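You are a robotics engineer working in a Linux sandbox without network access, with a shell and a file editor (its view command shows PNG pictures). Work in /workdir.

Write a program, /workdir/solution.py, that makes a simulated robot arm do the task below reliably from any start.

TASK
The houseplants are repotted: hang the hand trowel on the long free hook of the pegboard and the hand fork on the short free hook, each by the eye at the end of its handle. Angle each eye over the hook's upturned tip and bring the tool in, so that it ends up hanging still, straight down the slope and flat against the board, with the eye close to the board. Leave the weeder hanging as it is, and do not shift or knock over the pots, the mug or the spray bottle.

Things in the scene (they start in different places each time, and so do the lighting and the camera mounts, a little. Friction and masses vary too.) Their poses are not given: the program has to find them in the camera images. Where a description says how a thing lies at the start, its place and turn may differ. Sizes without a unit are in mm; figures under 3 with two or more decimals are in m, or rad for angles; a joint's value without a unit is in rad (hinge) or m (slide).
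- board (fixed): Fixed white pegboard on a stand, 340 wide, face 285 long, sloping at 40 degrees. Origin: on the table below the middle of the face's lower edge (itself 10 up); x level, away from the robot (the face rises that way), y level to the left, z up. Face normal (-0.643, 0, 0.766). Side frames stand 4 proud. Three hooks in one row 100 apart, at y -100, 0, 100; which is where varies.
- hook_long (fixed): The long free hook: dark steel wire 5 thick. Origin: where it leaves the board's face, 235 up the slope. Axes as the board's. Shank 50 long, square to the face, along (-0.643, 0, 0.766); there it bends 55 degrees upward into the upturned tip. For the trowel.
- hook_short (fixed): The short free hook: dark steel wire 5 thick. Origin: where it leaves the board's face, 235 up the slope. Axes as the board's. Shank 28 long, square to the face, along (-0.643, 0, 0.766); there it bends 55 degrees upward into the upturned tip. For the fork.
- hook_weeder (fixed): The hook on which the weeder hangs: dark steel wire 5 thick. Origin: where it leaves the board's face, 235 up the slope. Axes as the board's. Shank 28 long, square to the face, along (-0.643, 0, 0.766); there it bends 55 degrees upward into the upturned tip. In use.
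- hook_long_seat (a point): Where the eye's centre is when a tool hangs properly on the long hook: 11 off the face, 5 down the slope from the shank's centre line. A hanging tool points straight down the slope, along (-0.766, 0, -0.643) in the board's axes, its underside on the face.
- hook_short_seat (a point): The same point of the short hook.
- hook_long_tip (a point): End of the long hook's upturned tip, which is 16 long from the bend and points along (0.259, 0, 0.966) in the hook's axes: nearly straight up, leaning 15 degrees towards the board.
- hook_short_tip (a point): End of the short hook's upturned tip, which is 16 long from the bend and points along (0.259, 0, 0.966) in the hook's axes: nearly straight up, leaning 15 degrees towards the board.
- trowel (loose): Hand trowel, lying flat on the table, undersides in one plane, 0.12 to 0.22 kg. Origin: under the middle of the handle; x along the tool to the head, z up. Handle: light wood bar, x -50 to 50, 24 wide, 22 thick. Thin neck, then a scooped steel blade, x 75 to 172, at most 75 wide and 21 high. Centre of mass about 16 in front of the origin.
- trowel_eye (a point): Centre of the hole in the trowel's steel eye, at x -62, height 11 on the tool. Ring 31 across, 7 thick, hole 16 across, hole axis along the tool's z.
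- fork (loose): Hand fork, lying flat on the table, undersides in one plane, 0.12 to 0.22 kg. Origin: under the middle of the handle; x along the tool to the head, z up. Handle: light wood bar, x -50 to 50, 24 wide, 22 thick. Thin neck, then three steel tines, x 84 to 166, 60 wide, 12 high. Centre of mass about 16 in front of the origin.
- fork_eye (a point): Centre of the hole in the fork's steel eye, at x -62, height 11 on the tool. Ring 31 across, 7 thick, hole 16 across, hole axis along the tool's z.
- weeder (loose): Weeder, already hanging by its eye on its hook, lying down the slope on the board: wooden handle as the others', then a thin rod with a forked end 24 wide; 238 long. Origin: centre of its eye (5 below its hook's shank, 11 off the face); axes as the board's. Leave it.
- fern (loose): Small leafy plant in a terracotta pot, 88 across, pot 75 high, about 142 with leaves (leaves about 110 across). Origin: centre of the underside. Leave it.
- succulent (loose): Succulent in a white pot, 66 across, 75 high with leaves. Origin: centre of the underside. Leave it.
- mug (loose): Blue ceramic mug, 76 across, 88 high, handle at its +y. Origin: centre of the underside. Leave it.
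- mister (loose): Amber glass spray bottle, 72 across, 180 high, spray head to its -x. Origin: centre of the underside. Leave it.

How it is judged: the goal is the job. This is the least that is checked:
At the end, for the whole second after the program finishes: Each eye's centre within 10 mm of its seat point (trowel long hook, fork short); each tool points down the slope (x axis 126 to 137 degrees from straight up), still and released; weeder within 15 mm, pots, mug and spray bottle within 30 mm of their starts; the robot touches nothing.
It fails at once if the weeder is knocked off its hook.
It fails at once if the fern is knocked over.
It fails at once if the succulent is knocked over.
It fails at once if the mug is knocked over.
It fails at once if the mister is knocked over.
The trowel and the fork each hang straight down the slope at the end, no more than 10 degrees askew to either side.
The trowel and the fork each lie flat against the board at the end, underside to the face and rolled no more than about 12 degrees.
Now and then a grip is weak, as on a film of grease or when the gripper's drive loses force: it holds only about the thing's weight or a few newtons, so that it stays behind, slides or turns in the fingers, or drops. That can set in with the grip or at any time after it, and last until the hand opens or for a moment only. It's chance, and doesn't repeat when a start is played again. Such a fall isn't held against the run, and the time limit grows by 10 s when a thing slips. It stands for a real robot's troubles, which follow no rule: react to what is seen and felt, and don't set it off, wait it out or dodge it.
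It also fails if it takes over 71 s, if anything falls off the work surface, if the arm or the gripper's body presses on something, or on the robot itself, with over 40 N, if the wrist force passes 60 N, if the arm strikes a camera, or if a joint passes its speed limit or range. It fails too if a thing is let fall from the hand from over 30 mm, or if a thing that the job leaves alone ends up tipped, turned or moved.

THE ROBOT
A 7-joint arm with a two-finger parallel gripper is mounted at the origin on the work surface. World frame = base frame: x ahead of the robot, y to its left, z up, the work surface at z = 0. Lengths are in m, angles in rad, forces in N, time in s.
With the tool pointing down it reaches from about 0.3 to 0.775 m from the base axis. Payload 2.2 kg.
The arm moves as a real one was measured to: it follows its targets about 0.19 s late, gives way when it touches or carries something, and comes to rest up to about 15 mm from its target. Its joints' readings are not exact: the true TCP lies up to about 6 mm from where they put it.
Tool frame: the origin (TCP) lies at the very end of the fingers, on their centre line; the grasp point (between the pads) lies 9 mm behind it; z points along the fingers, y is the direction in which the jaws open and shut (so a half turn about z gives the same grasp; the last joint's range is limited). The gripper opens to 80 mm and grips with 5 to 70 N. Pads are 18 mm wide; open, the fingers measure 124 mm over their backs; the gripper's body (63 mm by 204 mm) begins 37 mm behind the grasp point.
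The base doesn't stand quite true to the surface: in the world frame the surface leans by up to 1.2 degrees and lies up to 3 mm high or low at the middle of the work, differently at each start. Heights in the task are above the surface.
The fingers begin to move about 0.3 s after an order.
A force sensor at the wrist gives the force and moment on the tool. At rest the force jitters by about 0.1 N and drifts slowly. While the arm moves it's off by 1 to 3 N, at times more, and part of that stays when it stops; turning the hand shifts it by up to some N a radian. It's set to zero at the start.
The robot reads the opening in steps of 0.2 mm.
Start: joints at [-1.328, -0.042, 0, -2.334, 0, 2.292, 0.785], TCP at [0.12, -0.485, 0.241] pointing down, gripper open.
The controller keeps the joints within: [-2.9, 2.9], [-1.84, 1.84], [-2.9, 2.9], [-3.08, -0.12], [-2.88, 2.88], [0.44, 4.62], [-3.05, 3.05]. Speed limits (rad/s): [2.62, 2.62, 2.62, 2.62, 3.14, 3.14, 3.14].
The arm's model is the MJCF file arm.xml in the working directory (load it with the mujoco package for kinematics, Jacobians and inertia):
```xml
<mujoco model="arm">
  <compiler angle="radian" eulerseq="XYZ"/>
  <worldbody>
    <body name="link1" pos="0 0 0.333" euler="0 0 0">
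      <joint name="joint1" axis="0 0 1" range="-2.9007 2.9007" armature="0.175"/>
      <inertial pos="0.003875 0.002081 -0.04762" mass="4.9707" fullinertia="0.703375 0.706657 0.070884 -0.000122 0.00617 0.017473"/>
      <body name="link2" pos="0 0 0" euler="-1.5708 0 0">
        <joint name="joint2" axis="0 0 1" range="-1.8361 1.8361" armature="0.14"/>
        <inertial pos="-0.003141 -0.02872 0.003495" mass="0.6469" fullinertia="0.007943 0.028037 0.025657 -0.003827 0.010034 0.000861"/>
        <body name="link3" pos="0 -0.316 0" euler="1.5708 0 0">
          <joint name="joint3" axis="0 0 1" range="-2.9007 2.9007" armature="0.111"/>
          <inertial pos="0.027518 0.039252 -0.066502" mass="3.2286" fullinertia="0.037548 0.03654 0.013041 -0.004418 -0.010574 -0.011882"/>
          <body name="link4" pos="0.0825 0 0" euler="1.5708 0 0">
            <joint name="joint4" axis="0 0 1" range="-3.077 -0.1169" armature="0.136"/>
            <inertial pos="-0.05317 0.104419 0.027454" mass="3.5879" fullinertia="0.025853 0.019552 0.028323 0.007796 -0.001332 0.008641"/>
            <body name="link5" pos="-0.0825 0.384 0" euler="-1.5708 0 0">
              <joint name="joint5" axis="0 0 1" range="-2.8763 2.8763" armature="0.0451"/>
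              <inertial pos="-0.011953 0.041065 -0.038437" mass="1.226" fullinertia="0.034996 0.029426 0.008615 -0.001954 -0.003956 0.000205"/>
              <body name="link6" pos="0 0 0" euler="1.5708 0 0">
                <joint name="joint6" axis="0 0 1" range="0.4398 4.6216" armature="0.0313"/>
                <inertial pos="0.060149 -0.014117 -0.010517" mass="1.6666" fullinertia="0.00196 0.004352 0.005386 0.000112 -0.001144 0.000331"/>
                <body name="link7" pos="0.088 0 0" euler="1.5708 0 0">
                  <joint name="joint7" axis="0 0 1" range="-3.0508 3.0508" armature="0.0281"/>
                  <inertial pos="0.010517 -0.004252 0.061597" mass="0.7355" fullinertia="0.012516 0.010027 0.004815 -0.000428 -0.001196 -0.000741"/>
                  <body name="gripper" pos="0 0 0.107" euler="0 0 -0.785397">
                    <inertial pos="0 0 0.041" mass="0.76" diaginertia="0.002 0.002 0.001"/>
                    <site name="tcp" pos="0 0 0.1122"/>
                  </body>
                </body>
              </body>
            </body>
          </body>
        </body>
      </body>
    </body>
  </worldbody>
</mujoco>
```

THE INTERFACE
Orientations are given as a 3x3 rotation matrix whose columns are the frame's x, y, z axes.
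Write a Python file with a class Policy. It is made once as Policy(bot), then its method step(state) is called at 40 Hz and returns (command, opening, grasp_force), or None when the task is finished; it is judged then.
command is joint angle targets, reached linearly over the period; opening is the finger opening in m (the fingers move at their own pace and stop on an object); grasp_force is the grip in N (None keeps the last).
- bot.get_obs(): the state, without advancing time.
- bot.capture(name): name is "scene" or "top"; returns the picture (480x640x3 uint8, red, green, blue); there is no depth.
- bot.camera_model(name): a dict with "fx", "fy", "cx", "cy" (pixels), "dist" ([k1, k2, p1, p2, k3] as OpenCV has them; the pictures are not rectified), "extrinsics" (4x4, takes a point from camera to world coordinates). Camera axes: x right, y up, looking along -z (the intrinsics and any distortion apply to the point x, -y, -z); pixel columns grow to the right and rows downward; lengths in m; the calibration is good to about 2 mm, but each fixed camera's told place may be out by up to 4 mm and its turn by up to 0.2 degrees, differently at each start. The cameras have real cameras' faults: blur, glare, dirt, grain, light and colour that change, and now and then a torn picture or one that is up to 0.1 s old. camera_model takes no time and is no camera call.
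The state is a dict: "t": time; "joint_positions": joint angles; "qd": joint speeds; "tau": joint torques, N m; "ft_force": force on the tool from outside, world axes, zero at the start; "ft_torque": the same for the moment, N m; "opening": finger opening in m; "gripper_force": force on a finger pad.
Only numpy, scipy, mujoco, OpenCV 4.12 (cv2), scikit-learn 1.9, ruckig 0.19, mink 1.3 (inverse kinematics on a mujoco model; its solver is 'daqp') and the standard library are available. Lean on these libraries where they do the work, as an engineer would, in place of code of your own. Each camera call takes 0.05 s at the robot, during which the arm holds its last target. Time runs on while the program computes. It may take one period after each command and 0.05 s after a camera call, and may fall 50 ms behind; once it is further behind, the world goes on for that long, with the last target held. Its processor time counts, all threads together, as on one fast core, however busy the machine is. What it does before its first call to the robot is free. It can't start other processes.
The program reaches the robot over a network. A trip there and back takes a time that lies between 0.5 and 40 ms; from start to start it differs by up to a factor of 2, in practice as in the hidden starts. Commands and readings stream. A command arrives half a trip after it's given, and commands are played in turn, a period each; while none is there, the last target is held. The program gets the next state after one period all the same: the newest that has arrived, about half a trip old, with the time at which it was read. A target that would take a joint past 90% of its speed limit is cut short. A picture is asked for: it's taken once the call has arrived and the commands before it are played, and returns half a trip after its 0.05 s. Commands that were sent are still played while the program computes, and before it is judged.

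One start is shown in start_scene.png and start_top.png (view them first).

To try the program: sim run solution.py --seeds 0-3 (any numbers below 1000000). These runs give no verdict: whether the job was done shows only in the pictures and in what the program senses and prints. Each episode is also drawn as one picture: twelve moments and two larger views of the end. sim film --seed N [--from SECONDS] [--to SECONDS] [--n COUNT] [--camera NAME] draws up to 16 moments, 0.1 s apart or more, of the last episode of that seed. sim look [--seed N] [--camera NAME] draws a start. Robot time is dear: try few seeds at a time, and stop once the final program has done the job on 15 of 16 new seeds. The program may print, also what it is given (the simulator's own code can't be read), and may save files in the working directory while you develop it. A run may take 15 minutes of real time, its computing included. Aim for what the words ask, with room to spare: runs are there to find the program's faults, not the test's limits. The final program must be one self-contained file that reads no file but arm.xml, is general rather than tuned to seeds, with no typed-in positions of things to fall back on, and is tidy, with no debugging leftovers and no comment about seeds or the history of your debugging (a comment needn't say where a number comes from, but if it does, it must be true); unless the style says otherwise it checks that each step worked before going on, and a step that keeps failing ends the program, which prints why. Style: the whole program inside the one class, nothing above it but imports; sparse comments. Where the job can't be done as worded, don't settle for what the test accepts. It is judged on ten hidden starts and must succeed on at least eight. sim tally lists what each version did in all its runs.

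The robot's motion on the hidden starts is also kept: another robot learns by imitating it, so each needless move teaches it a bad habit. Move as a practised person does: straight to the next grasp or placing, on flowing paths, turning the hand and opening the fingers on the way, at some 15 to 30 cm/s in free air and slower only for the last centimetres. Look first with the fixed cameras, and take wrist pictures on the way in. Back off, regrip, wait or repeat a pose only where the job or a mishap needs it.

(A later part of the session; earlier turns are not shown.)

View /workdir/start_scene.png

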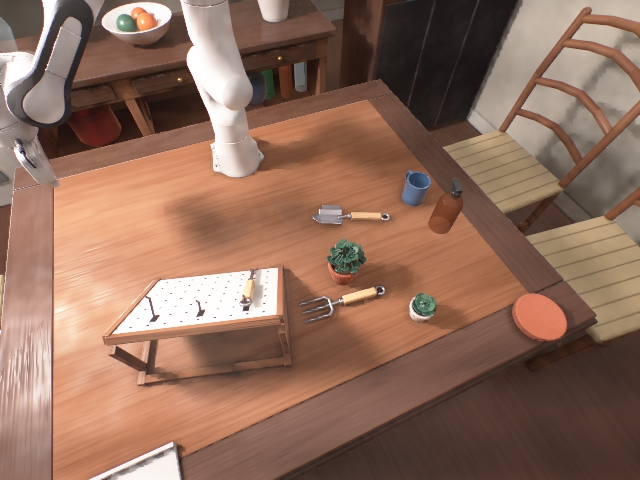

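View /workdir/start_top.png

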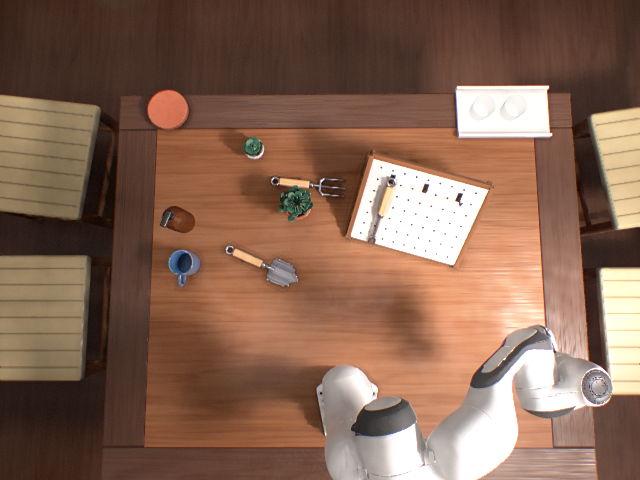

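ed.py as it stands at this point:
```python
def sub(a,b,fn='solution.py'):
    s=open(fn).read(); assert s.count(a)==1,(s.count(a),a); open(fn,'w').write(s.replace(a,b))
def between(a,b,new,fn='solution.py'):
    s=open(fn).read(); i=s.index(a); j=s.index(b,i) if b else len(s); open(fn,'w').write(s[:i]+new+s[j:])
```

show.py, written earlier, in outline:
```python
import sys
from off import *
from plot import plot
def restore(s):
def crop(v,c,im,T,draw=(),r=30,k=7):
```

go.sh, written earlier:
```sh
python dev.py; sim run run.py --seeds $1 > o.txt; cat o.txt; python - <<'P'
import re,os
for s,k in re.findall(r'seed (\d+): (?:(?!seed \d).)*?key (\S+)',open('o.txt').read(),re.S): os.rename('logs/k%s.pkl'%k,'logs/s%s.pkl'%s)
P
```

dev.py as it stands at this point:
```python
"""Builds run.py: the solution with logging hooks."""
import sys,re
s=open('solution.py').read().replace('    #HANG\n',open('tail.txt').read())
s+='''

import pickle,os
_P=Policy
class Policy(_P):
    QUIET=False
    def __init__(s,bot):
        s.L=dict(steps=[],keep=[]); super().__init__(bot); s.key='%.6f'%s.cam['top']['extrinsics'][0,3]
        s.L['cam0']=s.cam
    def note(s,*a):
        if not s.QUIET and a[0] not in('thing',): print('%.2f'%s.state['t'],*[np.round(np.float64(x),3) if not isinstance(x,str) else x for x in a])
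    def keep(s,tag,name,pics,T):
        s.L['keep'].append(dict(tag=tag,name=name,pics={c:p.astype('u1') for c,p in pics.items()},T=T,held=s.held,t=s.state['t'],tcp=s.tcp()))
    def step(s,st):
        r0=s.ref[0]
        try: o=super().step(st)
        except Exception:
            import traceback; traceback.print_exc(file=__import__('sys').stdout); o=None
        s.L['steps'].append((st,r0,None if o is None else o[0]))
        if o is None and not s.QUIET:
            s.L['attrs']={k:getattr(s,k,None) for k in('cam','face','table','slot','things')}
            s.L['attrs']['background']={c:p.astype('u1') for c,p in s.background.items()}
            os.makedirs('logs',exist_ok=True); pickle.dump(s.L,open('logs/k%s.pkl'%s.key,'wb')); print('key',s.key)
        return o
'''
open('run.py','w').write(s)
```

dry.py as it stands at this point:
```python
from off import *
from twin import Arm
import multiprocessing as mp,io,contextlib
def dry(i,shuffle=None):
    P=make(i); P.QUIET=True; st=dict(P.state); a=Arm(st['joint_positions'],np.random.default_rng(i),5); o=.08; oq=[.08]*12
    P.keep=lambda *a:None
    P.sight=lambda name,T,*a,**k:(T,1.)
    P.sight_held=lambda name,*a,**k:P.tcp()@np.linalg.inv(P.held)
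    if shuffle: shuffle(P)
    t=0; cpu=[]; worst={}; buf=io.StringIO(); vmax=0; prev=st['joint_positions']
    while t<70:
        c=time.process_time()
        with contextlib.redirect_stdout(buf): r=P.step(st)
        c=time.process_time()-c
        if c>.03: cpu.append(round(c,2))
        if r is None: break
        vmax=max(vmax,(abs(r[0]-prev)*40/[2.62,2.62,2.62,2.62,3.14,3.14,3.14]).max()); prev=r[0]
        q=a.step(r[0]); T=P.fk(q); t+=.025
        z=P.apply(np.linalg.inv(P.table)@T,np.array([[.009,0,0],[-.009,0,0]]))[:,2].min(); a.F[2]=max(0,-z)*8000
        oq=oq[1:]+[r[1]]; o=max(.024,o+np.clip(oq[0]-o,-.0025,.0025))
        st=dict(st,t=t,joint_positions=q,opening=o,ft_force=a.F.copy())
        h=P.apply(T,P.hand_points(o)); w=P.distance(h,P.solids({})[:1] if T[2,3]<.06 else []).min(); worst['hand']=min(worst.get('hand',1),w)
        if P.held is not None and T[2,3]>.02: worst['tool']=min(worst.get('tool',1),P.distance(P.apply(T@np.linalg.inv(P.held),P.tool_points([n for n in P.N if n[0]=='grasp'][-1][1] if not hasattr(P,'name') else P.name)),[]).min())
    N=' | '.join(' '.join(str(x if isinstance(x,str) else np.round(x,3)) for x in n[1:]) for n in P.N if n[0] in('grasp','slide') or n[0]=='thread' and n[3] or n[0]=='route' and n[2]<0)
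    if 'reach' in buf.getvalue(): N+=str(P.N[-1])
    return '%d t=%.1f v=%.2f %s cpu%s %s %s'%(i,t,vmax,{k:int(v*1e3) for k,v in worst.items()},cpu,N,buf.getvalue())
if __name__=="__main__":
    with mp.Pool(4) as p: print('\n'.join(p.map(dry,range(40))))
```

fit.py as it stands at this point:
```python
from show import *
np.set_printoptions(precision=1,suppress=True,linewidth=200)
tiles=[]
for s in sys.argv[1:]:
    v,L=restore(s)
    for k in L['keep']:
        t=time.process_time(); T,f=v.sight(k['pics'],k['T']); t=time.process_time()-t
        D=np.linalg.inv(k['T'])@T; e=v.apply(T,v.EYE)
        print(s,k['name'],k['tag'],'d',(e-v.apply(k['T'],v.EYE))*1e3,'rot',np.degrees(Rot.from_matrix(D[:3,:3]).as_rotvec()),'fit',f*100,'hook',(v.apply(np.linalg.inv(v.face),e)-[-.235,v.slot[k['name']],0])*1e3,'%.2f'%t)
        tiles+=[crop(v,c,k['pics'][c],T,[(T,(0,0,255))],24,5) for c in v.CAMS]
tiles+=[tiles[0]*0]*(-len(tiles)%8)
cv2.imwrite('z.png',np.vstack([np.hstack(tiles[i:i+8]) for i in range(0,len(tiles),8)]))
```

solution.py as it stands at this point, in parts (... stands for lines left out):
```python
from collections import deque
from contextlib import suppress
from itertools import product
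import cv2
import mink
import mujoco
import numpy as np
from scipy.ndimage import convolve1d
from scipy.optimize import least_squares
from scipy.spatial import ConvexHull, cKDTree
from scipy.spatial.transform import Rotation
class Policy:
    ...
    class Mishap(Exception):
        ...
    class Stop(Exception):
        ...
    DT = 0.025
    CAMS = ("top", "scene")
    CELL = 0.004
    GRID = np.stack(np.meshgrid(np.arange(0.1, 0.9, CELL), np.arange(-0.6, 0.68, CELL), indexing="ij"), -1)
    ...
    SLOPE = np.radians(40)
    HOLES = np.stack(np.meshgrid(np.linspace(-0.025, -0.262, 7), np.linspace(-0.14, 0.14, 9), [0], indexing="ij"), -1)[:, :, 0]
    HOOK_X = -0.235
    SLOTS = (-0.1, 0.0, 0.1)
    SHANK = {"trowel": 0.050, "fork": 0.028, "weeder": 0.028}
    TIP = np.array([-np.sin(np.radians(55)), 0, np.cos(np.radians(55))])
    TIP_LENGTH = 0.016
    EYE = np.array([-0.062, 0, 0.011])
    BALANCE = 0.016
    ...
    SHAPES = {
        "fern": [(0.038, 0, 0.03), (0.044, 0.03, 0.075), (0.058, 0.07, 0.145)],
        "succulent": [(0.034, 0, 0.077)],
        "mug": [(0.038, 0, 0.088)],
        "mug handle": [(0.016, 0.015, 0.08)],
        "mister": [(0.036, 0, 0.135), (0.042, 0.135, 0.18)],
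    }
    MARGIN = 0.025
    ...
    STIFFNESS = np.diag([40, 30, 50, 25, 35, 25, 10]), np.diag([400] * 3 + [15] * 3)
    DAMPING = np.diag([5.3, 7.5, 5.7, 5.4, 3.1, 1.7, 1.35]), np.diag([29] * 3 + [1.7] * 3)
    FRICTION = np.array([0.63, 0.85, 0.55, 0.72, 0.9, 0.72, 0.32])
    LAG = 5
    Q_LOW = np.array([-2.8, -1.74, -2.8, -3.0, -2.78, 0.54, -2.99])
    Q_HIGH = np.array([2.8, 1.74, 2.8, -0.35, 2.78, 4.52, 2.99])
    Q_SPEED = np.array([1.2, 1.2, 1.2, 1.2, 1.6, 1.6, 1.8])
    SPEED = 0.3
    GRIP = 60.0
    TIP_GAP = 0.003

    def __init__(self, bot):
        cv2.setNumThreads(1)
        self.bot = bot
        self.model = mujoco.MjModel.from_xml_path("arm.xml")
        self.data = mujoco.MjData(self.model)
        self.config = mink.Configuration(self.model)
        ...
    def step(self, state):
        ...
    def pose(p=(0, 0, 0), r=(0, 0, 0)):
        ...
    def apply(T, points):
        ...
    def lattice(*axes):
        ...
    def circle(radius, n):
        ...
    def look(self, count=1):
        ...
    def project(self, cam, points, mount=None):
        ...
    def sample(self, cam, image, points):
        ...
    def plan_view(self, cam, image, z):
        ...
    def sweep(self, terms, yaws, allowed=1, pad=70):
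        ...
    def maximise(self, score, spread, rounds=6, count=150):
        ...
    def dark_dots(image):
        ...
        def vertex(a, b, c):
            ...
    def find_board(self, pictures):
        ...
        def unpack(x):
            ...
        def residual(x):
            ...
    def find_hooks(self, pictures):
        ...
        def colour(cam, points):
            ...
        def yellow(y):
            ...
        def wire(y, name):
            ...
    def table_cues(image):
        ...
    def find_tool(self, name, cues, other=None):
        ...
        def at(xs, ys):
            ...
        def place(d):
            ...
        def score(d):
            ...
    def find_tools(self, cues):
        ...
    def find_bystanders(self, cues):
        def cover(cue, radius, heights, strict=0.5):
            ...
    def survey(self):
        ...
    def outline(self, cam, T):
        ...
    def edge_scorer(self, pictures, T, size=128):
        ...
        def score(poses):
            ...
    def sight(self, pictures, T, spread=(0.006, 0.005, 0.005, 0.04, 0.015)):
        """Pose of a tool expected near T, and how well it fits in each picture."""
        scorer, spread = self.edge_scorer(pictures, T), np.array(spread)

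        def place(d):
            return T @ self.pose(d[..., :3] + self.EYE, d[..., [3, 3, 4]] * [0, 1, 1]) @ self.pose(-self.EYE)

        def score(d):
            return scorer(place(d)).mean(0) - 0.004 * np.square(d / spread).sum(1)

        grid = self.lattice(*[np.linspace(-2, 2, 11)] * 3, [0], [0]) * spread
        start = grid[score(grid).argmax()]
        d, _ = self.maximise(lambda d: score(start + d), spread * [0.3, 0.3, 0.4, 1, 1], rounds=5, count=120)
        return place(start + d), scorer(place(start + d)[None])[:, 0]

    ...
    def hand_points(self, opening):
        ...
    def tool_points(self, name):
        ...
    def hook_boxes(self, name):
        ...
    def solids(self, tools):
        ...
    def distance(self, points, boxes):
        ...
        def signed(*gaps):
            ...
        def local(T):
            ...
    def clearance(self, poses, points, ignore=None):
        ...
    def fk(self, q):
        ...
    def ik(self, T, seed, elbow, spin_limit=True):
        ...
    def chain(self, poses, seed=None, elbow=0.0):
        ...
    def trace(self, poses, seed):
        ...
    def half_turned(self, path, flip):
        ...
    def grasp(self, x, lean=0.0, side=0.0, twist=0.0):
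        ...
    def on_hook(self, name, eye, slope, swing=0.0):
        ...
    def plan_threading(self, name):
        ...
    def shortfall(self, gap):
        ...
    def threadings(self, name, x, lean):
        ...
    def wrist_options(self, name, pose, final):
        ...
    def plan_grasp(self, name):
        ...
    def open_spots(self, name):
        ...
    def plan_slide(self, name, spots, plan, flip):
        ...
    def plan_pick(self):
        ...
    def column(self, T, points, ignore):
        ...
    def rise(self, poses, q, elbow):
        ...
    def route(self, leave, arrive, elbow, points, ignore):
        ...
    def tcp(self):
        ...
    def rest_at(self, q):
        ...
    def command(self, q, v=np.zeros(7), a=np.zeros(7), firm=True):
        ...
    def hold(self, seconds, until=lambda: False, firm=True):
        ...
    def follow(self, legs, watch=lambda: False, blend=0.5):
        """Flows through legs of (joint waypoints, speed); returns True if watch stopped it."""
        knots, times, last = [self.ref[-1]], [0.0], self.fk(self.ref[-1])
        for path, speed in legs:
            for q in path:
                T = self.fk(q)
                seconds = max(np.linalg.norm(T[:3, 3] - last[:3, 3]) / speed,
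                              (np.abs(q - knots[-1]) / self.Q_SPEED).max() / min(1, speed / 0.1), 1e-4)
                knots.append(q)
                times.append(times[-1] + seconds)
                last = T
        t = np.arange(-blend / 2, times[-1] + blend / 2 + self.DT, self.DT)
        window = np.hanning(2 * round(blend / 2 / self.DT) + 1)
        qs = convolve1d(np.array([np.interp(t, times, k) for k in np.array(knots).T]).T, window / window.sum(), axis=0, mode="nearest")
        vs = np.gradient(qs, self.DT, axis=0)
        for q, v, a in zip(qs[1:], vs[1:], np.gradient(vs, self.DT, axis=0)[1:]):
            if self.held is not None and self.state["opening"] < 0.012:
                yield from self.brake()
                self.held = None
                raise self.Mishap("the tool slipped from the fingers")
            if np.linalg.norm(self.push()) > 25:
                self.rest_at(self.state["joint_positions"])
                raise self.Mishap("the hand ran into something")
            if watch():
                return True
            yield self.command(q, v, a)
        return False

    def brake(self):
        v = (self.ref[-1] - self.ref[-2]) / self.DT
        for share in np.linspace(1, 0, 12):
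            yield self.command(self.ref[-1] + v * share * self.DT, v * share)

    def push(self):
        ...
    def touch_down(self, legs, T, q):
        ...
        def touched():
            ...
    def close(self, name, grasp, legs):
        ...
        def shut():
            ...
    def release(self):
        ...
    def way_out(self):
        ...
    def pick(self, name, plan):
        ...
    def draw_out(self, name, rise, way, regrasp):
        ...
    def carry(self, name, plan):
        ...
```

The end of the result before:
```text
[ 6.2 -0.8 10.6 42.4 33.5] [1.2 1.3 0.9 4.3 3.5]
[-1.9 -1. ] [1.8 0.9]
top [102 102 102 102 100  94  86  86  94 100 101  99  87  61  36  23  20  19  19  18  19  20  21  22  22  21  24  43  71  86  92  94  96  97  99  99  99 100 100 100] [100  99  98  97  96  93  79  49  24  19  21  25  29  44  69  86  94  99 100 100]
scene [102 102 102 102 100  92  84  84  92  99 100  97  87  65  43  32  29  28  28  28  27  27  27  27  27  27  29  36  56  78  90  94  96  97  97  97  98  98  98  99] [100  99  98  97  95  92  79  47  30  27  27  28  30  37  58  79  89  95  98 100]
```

```bash
cd /workdir; cat > tail.txt <<'E'
    def see_held(self, name):
        """Measures how the tool sits in the fingers and returns its pose."""
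        yield from self.hold(0.15, firm=False)
        for _ in range(2):
            pictures = self.look()
            self.state = self.bot.get_obs()
            tcp = self.tcp()
            self.check_grip()
            expected = tcp @ np.linalg.inv(self.held)
            self.keep("held", name, pictures, expected)
            T, fit = self.sight(pictures, expected)
            if fit < 0.26 or np.linalg.norm(self.apply(T - expected, self.EYE)) > 0.011:
                pads = tcp @ self.pose((0, 0, -0.009))
                for turn in np.radians(np.arange(-50, 51, 10)):
                    turned = pads @ self.pose(r=(0, turn, 0)) @ np.linalg.inv(pads) @ expected
                    other, other_fit = self.sight(pictures, turned, (0.012, 0.004, 0.006, 0.07, 0.015))
                    if other_fit - 0.02 > fit:
                        T, fit = other, other_fit - 0.02
            self.note("seen", name, fit, self.apply(T - expected, self.EYE) * 1e3, self.at_hook(name, T)[0] * 1e3, np.degrees(self.at_hook(name, T)[1]), np.degrees(Rotation.from_matrix(expected[:3, :3].T @ T[:3, :3]).as_rotvec()))
            if fit > self.GOOD_FIT:
                self.held = np.linalg.inv(T) @ tcp
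                return T
        raise self.Mishap(f"the {name}'s eye cannot be seen where it should be")

    def at_hook(self, name, T):
        """The eye's place relative to the hook's foot, and the tool's turn from hanging straight."""
        local = np.linalg.inv(self.face) @ T
        return self.apply(local, self.EYE) - [self.HOOK_X, self.slot[name], 0], Rotation.from_matrix(local[:3, :3]).as_rotvec()

    def seated(self, name, T):
        eye, turn = self.at_hook(name, T)
        return np.linalg.norm(eye - [0.004, 0, 0.011]) < 0.007 and np.abs(turn).max() < np.radians(5)

    def threaded(self, name, T):
        bend = np.array([0, 0, self.SHANK[name]])
        wire = np.r_[np.linspace(0 * bend, bend, 20), np.linspace(bend, bend + 0.008 * self.TIP, 5)]
        return np.linalg.norm(wire - self.at_hook(name, T)[0], axis=1).min() < 0.009

    def hang(self, name):
        """Looks, then moves on from wherever the eye is: onto the wire, down it, or back above the tip."""
        def blocked():
            return np.linalg.norm(self.push()) > 5.5

        stations = self.thread[name]
        eyes = self.apply(stations, self.EYE[None])[:, 0]
        for _ in range(7):
            T = yield from self.see_held(name)
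            if self.seated(name, T):
                yield from self.release()
                self.hung.append(name)
                del self.lying[name]
                return
            poses, eye = stations @ self.held, self.apply(T, self.EYE)
            if self.clearance(poses, self.hand_points(0.024)[:-8], name).min() < 0.002:
                raise self.Mishap(f"the {name} has turned too far in the fingers")
            if self.threaded(name, T):
                ahead = min(2 + np.linalg.norm(eyes[2:] - eye, axis=1).argmin(), len(poses) - 1)
                legs = [(self.trace(poses[ahead:], self.ref[-1]), 0.04)]
            elif np.linalg.norm(eye - eyes[0]) < 0.014:
                near = self.trace(poses[1:2], self.ref[-1])
                over = self.trace(poses[2:3], near[-1])
                legs = [(near, 0.05), (over, 0.035), (self.trace(poses[3:], over[-1]), 0.06)]
            else:
                clear = self.pose((0, 0, max(eyes[0, 2] - eye[2], 0))) @ self.fk(self.ref[-1])
                legs = [(self.trace([clear, poses[0]], self.ref[-1]), 0.08)]
            if (yield from self.follow(legs, blocked, blend=0.3)):
                self.note("blocked", self.push())
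                self.rest_at(self.state["joint_positions"])
        raise self.Mishap(f"the {name}'s eye would not go over its hook")

    def put_back(self, name):
        """Lays the tool where it was picked up, however it has turned in the fingers."""
        T = self.picked_at
        swung = self.pose((0, 0, -0.009), [(0, turn, 0) for turn in (-0.7, 0, 0.7)]) @ self.pose((0, 0, 0.009)) @ np.linalg.inv(self.lying[name]) @ T
        ...

    def inspect(self):
        """Takes off the list of hung tools any that is not seen hanging."""
        pictures = self.look()
        for name in list(self.hung):
            seat = self.on_hook(name, (0.005, 0, 0.011), self.SLOPE)
            T, fit = self.sight(pictures, seat, (0.004, 0.004, 0.003, 0.03, 0.06))
            self.keep("hung", name, pictures, seat)
            self.note("hung", name, fit, self.at_hook(name, T)[0] * 1e3, np.degrees(self.at_hook(name, T)[1]))

    def run(self):
        self.survey()
        try:
            while self.lying:
                name, plan = self.plan_pick()
                yield from self.pick(name, plan)
                yield from self.carry(name, plan)
                yield from self.hang(name)
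            yield from self.follow([(self.way_out()[:3], 0.2)])
            yield from self.hold(0.15)
            self.inspect()
        except self.Mishap as e:
            self.note("mishap", str(e))
            self.opening = 0.056 if self.held is None else 0
            yield from self.hold(1.0)
            self.keep("mishap", "", self.look(), np.eye(4))
            raise self.Stop(e)
E
python - <<'E'
from ed import *
sub('scorer(place(start + d)[None])[:, 0]','scorer(place(start + d)[None]).mean()')
sub('and how well it fits in each picture','and how well it fits')
sub('    GRIP = 60.0\n','    GRIP = 60.0\n    GOOD_FIT = 0.2\n')
between('            if self.held is not None and self.state["opening"] < 0.012','            if np.linalg.norm(self.push()) > 25','''            try:
                self.check_grip()
            except self.Mishap:
                yield from self.brake()
                raise
''')
sub('''    def brake(self''','''    def check_grip(self):
        if self.held is not None and self.state["opening"] < 0.012:
            self.held = None
            raise self.Mishap("the tool slipped from the fingers")

    def brake(self''')
sub("a[0] not in('thing',)","a[0] not in('thing','ik','tool','thread','route')",'dev.py')
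sub("np.round(np.float64(x),3)","np.round(np.float64(x),3 if np.ndim(x)==0 else 1)",'dev.py')
sub("P.sight=lambda name,T,*a,**k:(T,1.)","P.sight=lambda pics,T,*a,**k:(T,1.); P.bot.get_obs=lambda:P.state",'dry.py')
sub("f*100,'hook'","'%.2f'%f,'hook'",'fit.py')
E
export OMP_NUM_THREADS=1; bash go.sh 16-20,23
```

```text
seed 16: ran (27.97 s, 0.53 s of it while the program computed)
  peaks (forces smoothed over 0.04 s; joint_speed as a share of its limit): {'wrist_N': 7.67, 'joint_speed': 0.46}
  printed:
    0.00 grasp fork 0.016 0.0 0.0 0.0 0.0 0.0 0.04
    6.28 touch [-0.3 -0.3  0.5]
    7.05 closed 0.024 59.531
    11.59 seen fork 0.354 [ 2.3  2.3 -2.5] [-27.9  -4.   45.9] [ -0.1 -21.8   0.1] [ 0.  -0.7  0.1]
    13.83 seen fork 0.352 [-2.5  0.4  2.1] [ 2.9 -1.2 14.8] [0.  1.2 0.2] [ 0.   1.2 -0.1]
    14.31 grasp trowel 0.044 12.0 0.0 0.0 2.019 2.019 0.021
    18.76 touch [-0.1 -0.6  0.3]
    19.53 closed 0.024 59.876
    22.25 seen trowel 0.335 [-1.2  1.8 -1. ] [-26.8  -0.1  70.8] [ -0.  -22.4   0.3] [ 0.  -1.2  0.4]
    24.68 blocked [-5.1  1.   4.1]
    24.97 seen trowel 0.298 [-1.4 -4.4 -3.4] [ 4.7  4.5 10.1] [-0.1  0.8 -0.3] [-0.   0.8 -0.3]
    26.52 hung fork 0.326 [ 5.9  0.4 11.1] [ 0.   1.2 -2.7]
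    26.52 hung trowel 0.276 [ 2.9 -0.9 12.4] [0.  0.  0.1]
    key 0.340158
seed 17: ran (27.38 s, 0.95 s of it while the program computed)
  peaks (forces smoothed over 0.04 s; joint_speed as a share of its limit): {'wrist_N': 9.45, 'joint_speed': 0.55}
  printed:
    0.00 grasp fork 0.006 0.0 0.0 10.0 4.927 4.927 0.015
    6.33 touch [-0.1 -0.4  0.7]
    7.33 closed 0.026 53.984
    11.38 seen fork 0.38 [-6.7  7.3 -5.8] [-21.  -10.3  47.1] [ -0.4 -20.7   0.6] [0.  0.4 0.6]
    13.78 seen fork 0.339 [-1.9 -1.6  0.9] [ 4.5  1.4 12.4] [ 0.1 -0.5  0.4] [-0.  -0.4  0.5]
    14.26 grasp trowel 0.056 36.0 0.016 20.0 16.211 17.411 0.008
    23.45 touch [ 1.9  0.5 -0.9]
    24.50 closed 0.021 58.029
    24.93 mishap the tool slipped from the fingers
    Stopped at 25.9 s: the tool slipped from the fingers
    key 0.355181
seed 18: ran (27.51 s, 0.74 s of it while the program computed)
  peaks (forces smoothed over 0.04 s; joint_speed as a share of its limit): {'wrist_N': 8.0, 'joint_speed': 0.51}
  printed:
    0.00 grasp fork -0.012 0.0 0.0 0.0 0.933 0.933 0.027
    4.83 touch [-0.5  1.   1.5]
    5.60 closed 0.024 59.631
    8.77 seen fork 0.258 [ 2.5  4.6 -1.7] [-24.7  -3.4  48.2] [  0.1 -22.7   0.2] [-0.  -1.5  0.4]
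    11.24 seen fork 0.266 [-1.1  0.5  3.2] [ 1.2  0.4 15. ] [-0.1  0.9 -0.3] [ 0.   0.9 -0.2]
    11.74 grasp trowel 0.044 24.0 0.0 0.0 2.356 2.356 0.024
    16.29 touch [-0.6  0.6 -0.1]
    17.07 closed 0.024 59.94
    21.71 seen trowel 0.321 [-0.6  1.8 -0.8] [-27.3   2.3  69.9] [  0.2 -21.2   0.1] [ 0.  -0.1  0.3]
    24.48 seen trowel 0.329 [-0.6  1.7 -1. ] [ 5.3 -0.6 10.9] [-0.2 -0.2 -0.2] [ 0.  -0.1 -0.1]
    26.02 hung fork 0.322 [ 9.8 -0.7 11.3] [-0.   0.2 -0.2]
    26.02 hung trowel 0.34 [ 9.1 -1.6 11.4] [-0.   0.2 -1.2]
    key 0.316775
seed 19: ran (32.58 s, 0.8 s of it while the program computed)
  peaks (forces smoothed over 0.04 s; joint_speed as a share of its limit): {'wrist_N': 7.75, 'joint_speed': 0.51}
  printed:
    0.00 grasp trowel -0.04 -30.0 0.0 0.0 5.084 6.084 0.026
    5.45 touch [-0.9  1.4 -0.8]
    6.25 closed 0.024 59.236
    10.00 closed 0.024 59.976
    12.21 seen trowel 0.341 [ 0.2  2.5 -4.1] [-27.    0.8  68.3] [  0.2 -21.6  -0.1] [-0.  -0.5  0.3]
    14.79 seen trowel 0.361 [-3.  -0.9 -1.2] [5.3 3.5 9.4] [-0.1  0.7 -0.1] [-0.   0.7 -0.1]
    15.29 grasp fork -0.062 0.0 0.0 15.0 6.042 6.866 0.042
    18.80 touch [-0.6  1.  -0.2]
    19.55 closed 0.028 59.937
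    23.02 closed 0.024 59.977
    27.28 seen fork 0.353 [-1.3  6.8 -3.8] [-21.1   0.7  49.5] [  0.1 -21.2  -0.4] [ 0.  -0.2 -0.1]
    29.52 seen fork 0.363 [-3.5 -2.7  0.8] [ 2.3  6.1 11.2] [ 0.1  0.6 -0.2] [ 0.   0.4 -0.1]
    31.09 hung trowel 0.386 [5.9 1.1 8.8] [ 0.  -0.   0.6]
    31.09 hung fork 0.371 [ 7.1  0.1 10.2] [ 0.  -0.   1.3]
    key 0.337662
seed 20: ran (30.42 s, 0.97 s of it while the program computed)
  peaks (forces smoothed over 0.04 s; joint_speed as a share of its limit): {'wrist_N': 7.19, 'joint_speed': 0.56}
  printed:
    0.00 grasp fork 0.044 24.0 -0.016 0.0 3.821 3.821 0.023
    5.42 touch [-0.2  0.7 -0.7]
    6.45 closed 0.024 58.098
    10.53 seen fork 0.313 [ -7.6 -10.4   2.2] [-29.3  13.2  51.3] [  0.1 -18.2  -0.5] [ 0.   2.8 -0.5]
    13.32 seen fork 0.366 [-0.5 -1.9  1.9] [ 2.   1.3 12.3] [-0.2  1.2 -0.3] [-0.   1.1 -0.3]
    13.79 grasp trowel -0.062 -15.0 0.0 30.0 6.77 7.799 0.022
    17.02 touch [-0.6 -0.  -1.9]
    17.77 closed 0.028 62.913
    21.40 closed 0.024 57.002
    24.73 seen trowel 0.325 [0.3 4.6 0.6] [-28.3  -3.5  72.9] [ -0.  -21.    0.3] [ 0.  -0.1  0.3]
    27.42 seen trowel 0.328 [-2.4 -3.5 -4.6] [6.2 4.6 9. ] [-0.  -0.5  0.1] [-0.  -0.8  0.1]
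    28.94 hung fork 0.373 [ 4.5 -0.9 11.5] [ 0.   0.8 -2.1]
    28.94 hung trowel 0.344 [ 7.5  0.6 11. ] [-0.  -0.3  2.4]
    key 0.336507
seed 23: ran (33.88 s, 1.52 s of it while the program computed)
  peaks (forces smoothed over 0.04 s; joint_speed as a share of its limit): {'wrist_N': 10.0, 'joint_speed': 0.56}
  printed:
    0.00 grasp fork 0.016 0.0 0.0 0.0 0.0 0.0 0.028
    4.97 touch [-0.1 -0.3  0. ]
    5.74 closed 0.024 59.903
    8.03 seen fork 0.402 [-1.8  3.1 -2.3] [-27.4  -1.7  49.5] [  0.1 -21.5   0. ] [-0.  -0.6  0.2]
    10.46 seen fork 0.371 [-1.6 -0.7  1.3] [ 4.1  0.5 12.8] [-0.1  0.4  0.3] [-0.   0.4  0.3]
    10.93 grasp trowel 0.044 24.0 0.016 20.0 12.59 12.59 0.012
    15.36 touch [-0.3 -0.4 -0.7]
    16.36 closed 0.026 56.27
    21.41 seen trowel 0.268 [ -7.3 -11.1   2. ] [-26.3   9.7  74.3] [ -0.1 -19.8  -0.1] [-0.   1.4 -0.4]
    24.57 seen trowel 0.305 [-9.4  6.2 -8.7] [17.9 -2.2 11.9] [ 0.4  0.3 -0.1] [0.  0.3 0.1]
    26.27 blocked [2.7 3.3 5.7]
    26.58 seen trowel 0.268 [  5.3 -12.9  -2.3] [-51.    2.4  71.9] [  1.4 -10.8   1.6] [ 0.   1.3 -0.2]
    26.58 blocked [4.3 7.4 1.2]
    27.16 seen trowel 0.305 [ 1.  -4.9 -0.4] [-52.4  -6.1  65.3] [-0.2 -7.   1.9] [-0.   2.2 -0.7]
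    28.14 seen trowel 0.358 [5.6 3.  2.1] [-33.2 -10.3  66.8] [ -0.1 -18.4  -0.2] [ 0.   3.1 -0.8]
    30.92 seen trowel 0.315 [-2.3 -2.4  1.6] [ 3.2  1.5 12.5] [-0.1  1.  -0.4] [-0.   1.  -0.5]
    32.42 hung fork 0.383 [ 5.5 -0.1 10.6] [0.  0.  1.3]
    32.42 hung trowel 0.346 [ 5.3 -1.6 10.8] [ 0.   1.1 -5.8]
    key 0.334843
seed 16 drawn, picture: /workdir/pics/film_49_16.png
seed 17 drawn, picture: /workdir/pics/film_49_17.png
seed 18 drawn, picture: /workdir/pics/film_49_18.png
seed 19 drawn, picture: /workdir/pics/film_49_19.png
seed 20 drawn, picture: /workdir/pics/film_49_20.png
seed 23 drawn, picture: /workdir/pics/film_49_23.png
6 run
```

```bash
cd /workdir; python fit.py 23 18 20; cp z.png z0.png; python - <<'E'
from show import *
traces(23)
E
sim film --seed 17 --from 22.5 --to 26 --n 8
```

View /workdir/z0.png

View /workdir/tr.png

View /workdir/pics/film_49_17.png

```text
23 fork held d [-2.1  3.1 -2.6] rot [ 0.  -0.6  0.2] fit 0.40 hook [-26.9  -1.6  49.4] 0.05
23 fork held d [-1.5 -0.6  1.6] rot [0.  0.1 0.3] fit 0.37 hook [ 3.8  0.4 13. ] 0.04
23 trowel held d [ -7.4 -11.3   1.8] rot [ 0.   1.9 -0.3] fit 0.27 hook [-26.1   9.9  74.2] 0.04
23 trowel held d [-9.5  6.1 -8.7] rot [0.  0.3 0.1] fit 0.30 hook [18.  -2.1 11.8] 0.04
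23 trowel held d [  5.3 -12.8  -2.1] rot [-0.   1.4 -0.1] fit 0.27 hook [-51.1   2.2  72. ] 0.03
23 trowel held d [ 1.  -5.  -0.5] rot [-0.   2.1 -0.6] fit 0.30 hook [-52.3  -6.1  65.2] 0.03
23 trowel held d [5.5 3.3 2.3] rot [-0.   2.6 -0.8] fit 0.36 hook [-33.3 -10.5  67. ] 0.03
23 trowel held d [-2.1 -2.5  1.8] rot [ 0.   1.1 -0.5] fit 0.32 hook [ 2.9  1.5 12.5] 0.04
23 fork hung d [-0.2 -0.2 -1. ] rot [ 0.  -0.1  0.2] fit 0.38 hook [ 5.8  0.2 10.4] 0.05
23 trowel hung d [ 0.1  2.1 -1.9] rot [-0.   2.4 -0.6] fit 0.32 hook [ 6.4 -2.1  9.8] 0.05
18 fork held d [ 2.4  4.6 -2. ] rot [-0.  -1.3  0.3] fit 0.26 hook [-24.4  -3.3  48. ] 0.05
18 fork held d [-1.1  0.6  3.3] rot [-0.   0.9 -0.2] fit 0.27 hook [ 1.2  0.4 15.1] 0.04
18 trowel held d [-0.7  1.8 -0.9] rot [-0.  -0.1  0.3] fit 0.32 hook [-27.3   2.4  69.8] 0.03
18 trowel held d [-1.8  2.3 -2.8] rot [ 0.   0.2 -0.2] fit 0.33 hook [ 7.5 -0.1 10.4] 0.03
18 fork hung d [-1.9  3.6 -3.3] rot [-0.   0.4 -0. ] fit 0.32 hook [10.2 -0.6 11.1] 0.03
18 trowel hung d [-0.5  4.3 -2.5] rot [-0.   0.4 -0.1] fit 0.34 hook [ 9.5 -2.2 11.5] 0.03
20 fork held d [ -7.2 -10.2   2.8] rot [-0.   2.1 -0.5] fit 0.31 hook [-29.9  12.9  51.5] 0.03
20 fork held d [-0.4 -1.9  2. ] rot [ 0.   1.1 -0.3] fit 0.37 hook [ 1.9  1.3 12.4] 0.03
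20 trowel held d [0.2 4.6 0.5] rot [ 0.  -0.1  0.2] fit 0.33 hook [-28.2  -3.5  72.8] 0.03
20 trowel held d [-2.6 -3.7 -4.9] rot [-0.  -0.8  0.1] fit 0.33 hook [6.4 4.9 8.8] 0.03
20 fork hung d [0.8 0.8 0.8] rot [-0.   1.6 -0.2] fit 0.37 hook [ 4.3 -1.1 11.4] 0.04
20 trowel hung d [-1.8 -0.6 -3.4] rot [ 0.  -0.9  0.1] fit 0.34 hook [8.2 1.4 9.3] 0.05
picture: /workdir/pics/part_0_17.png
```

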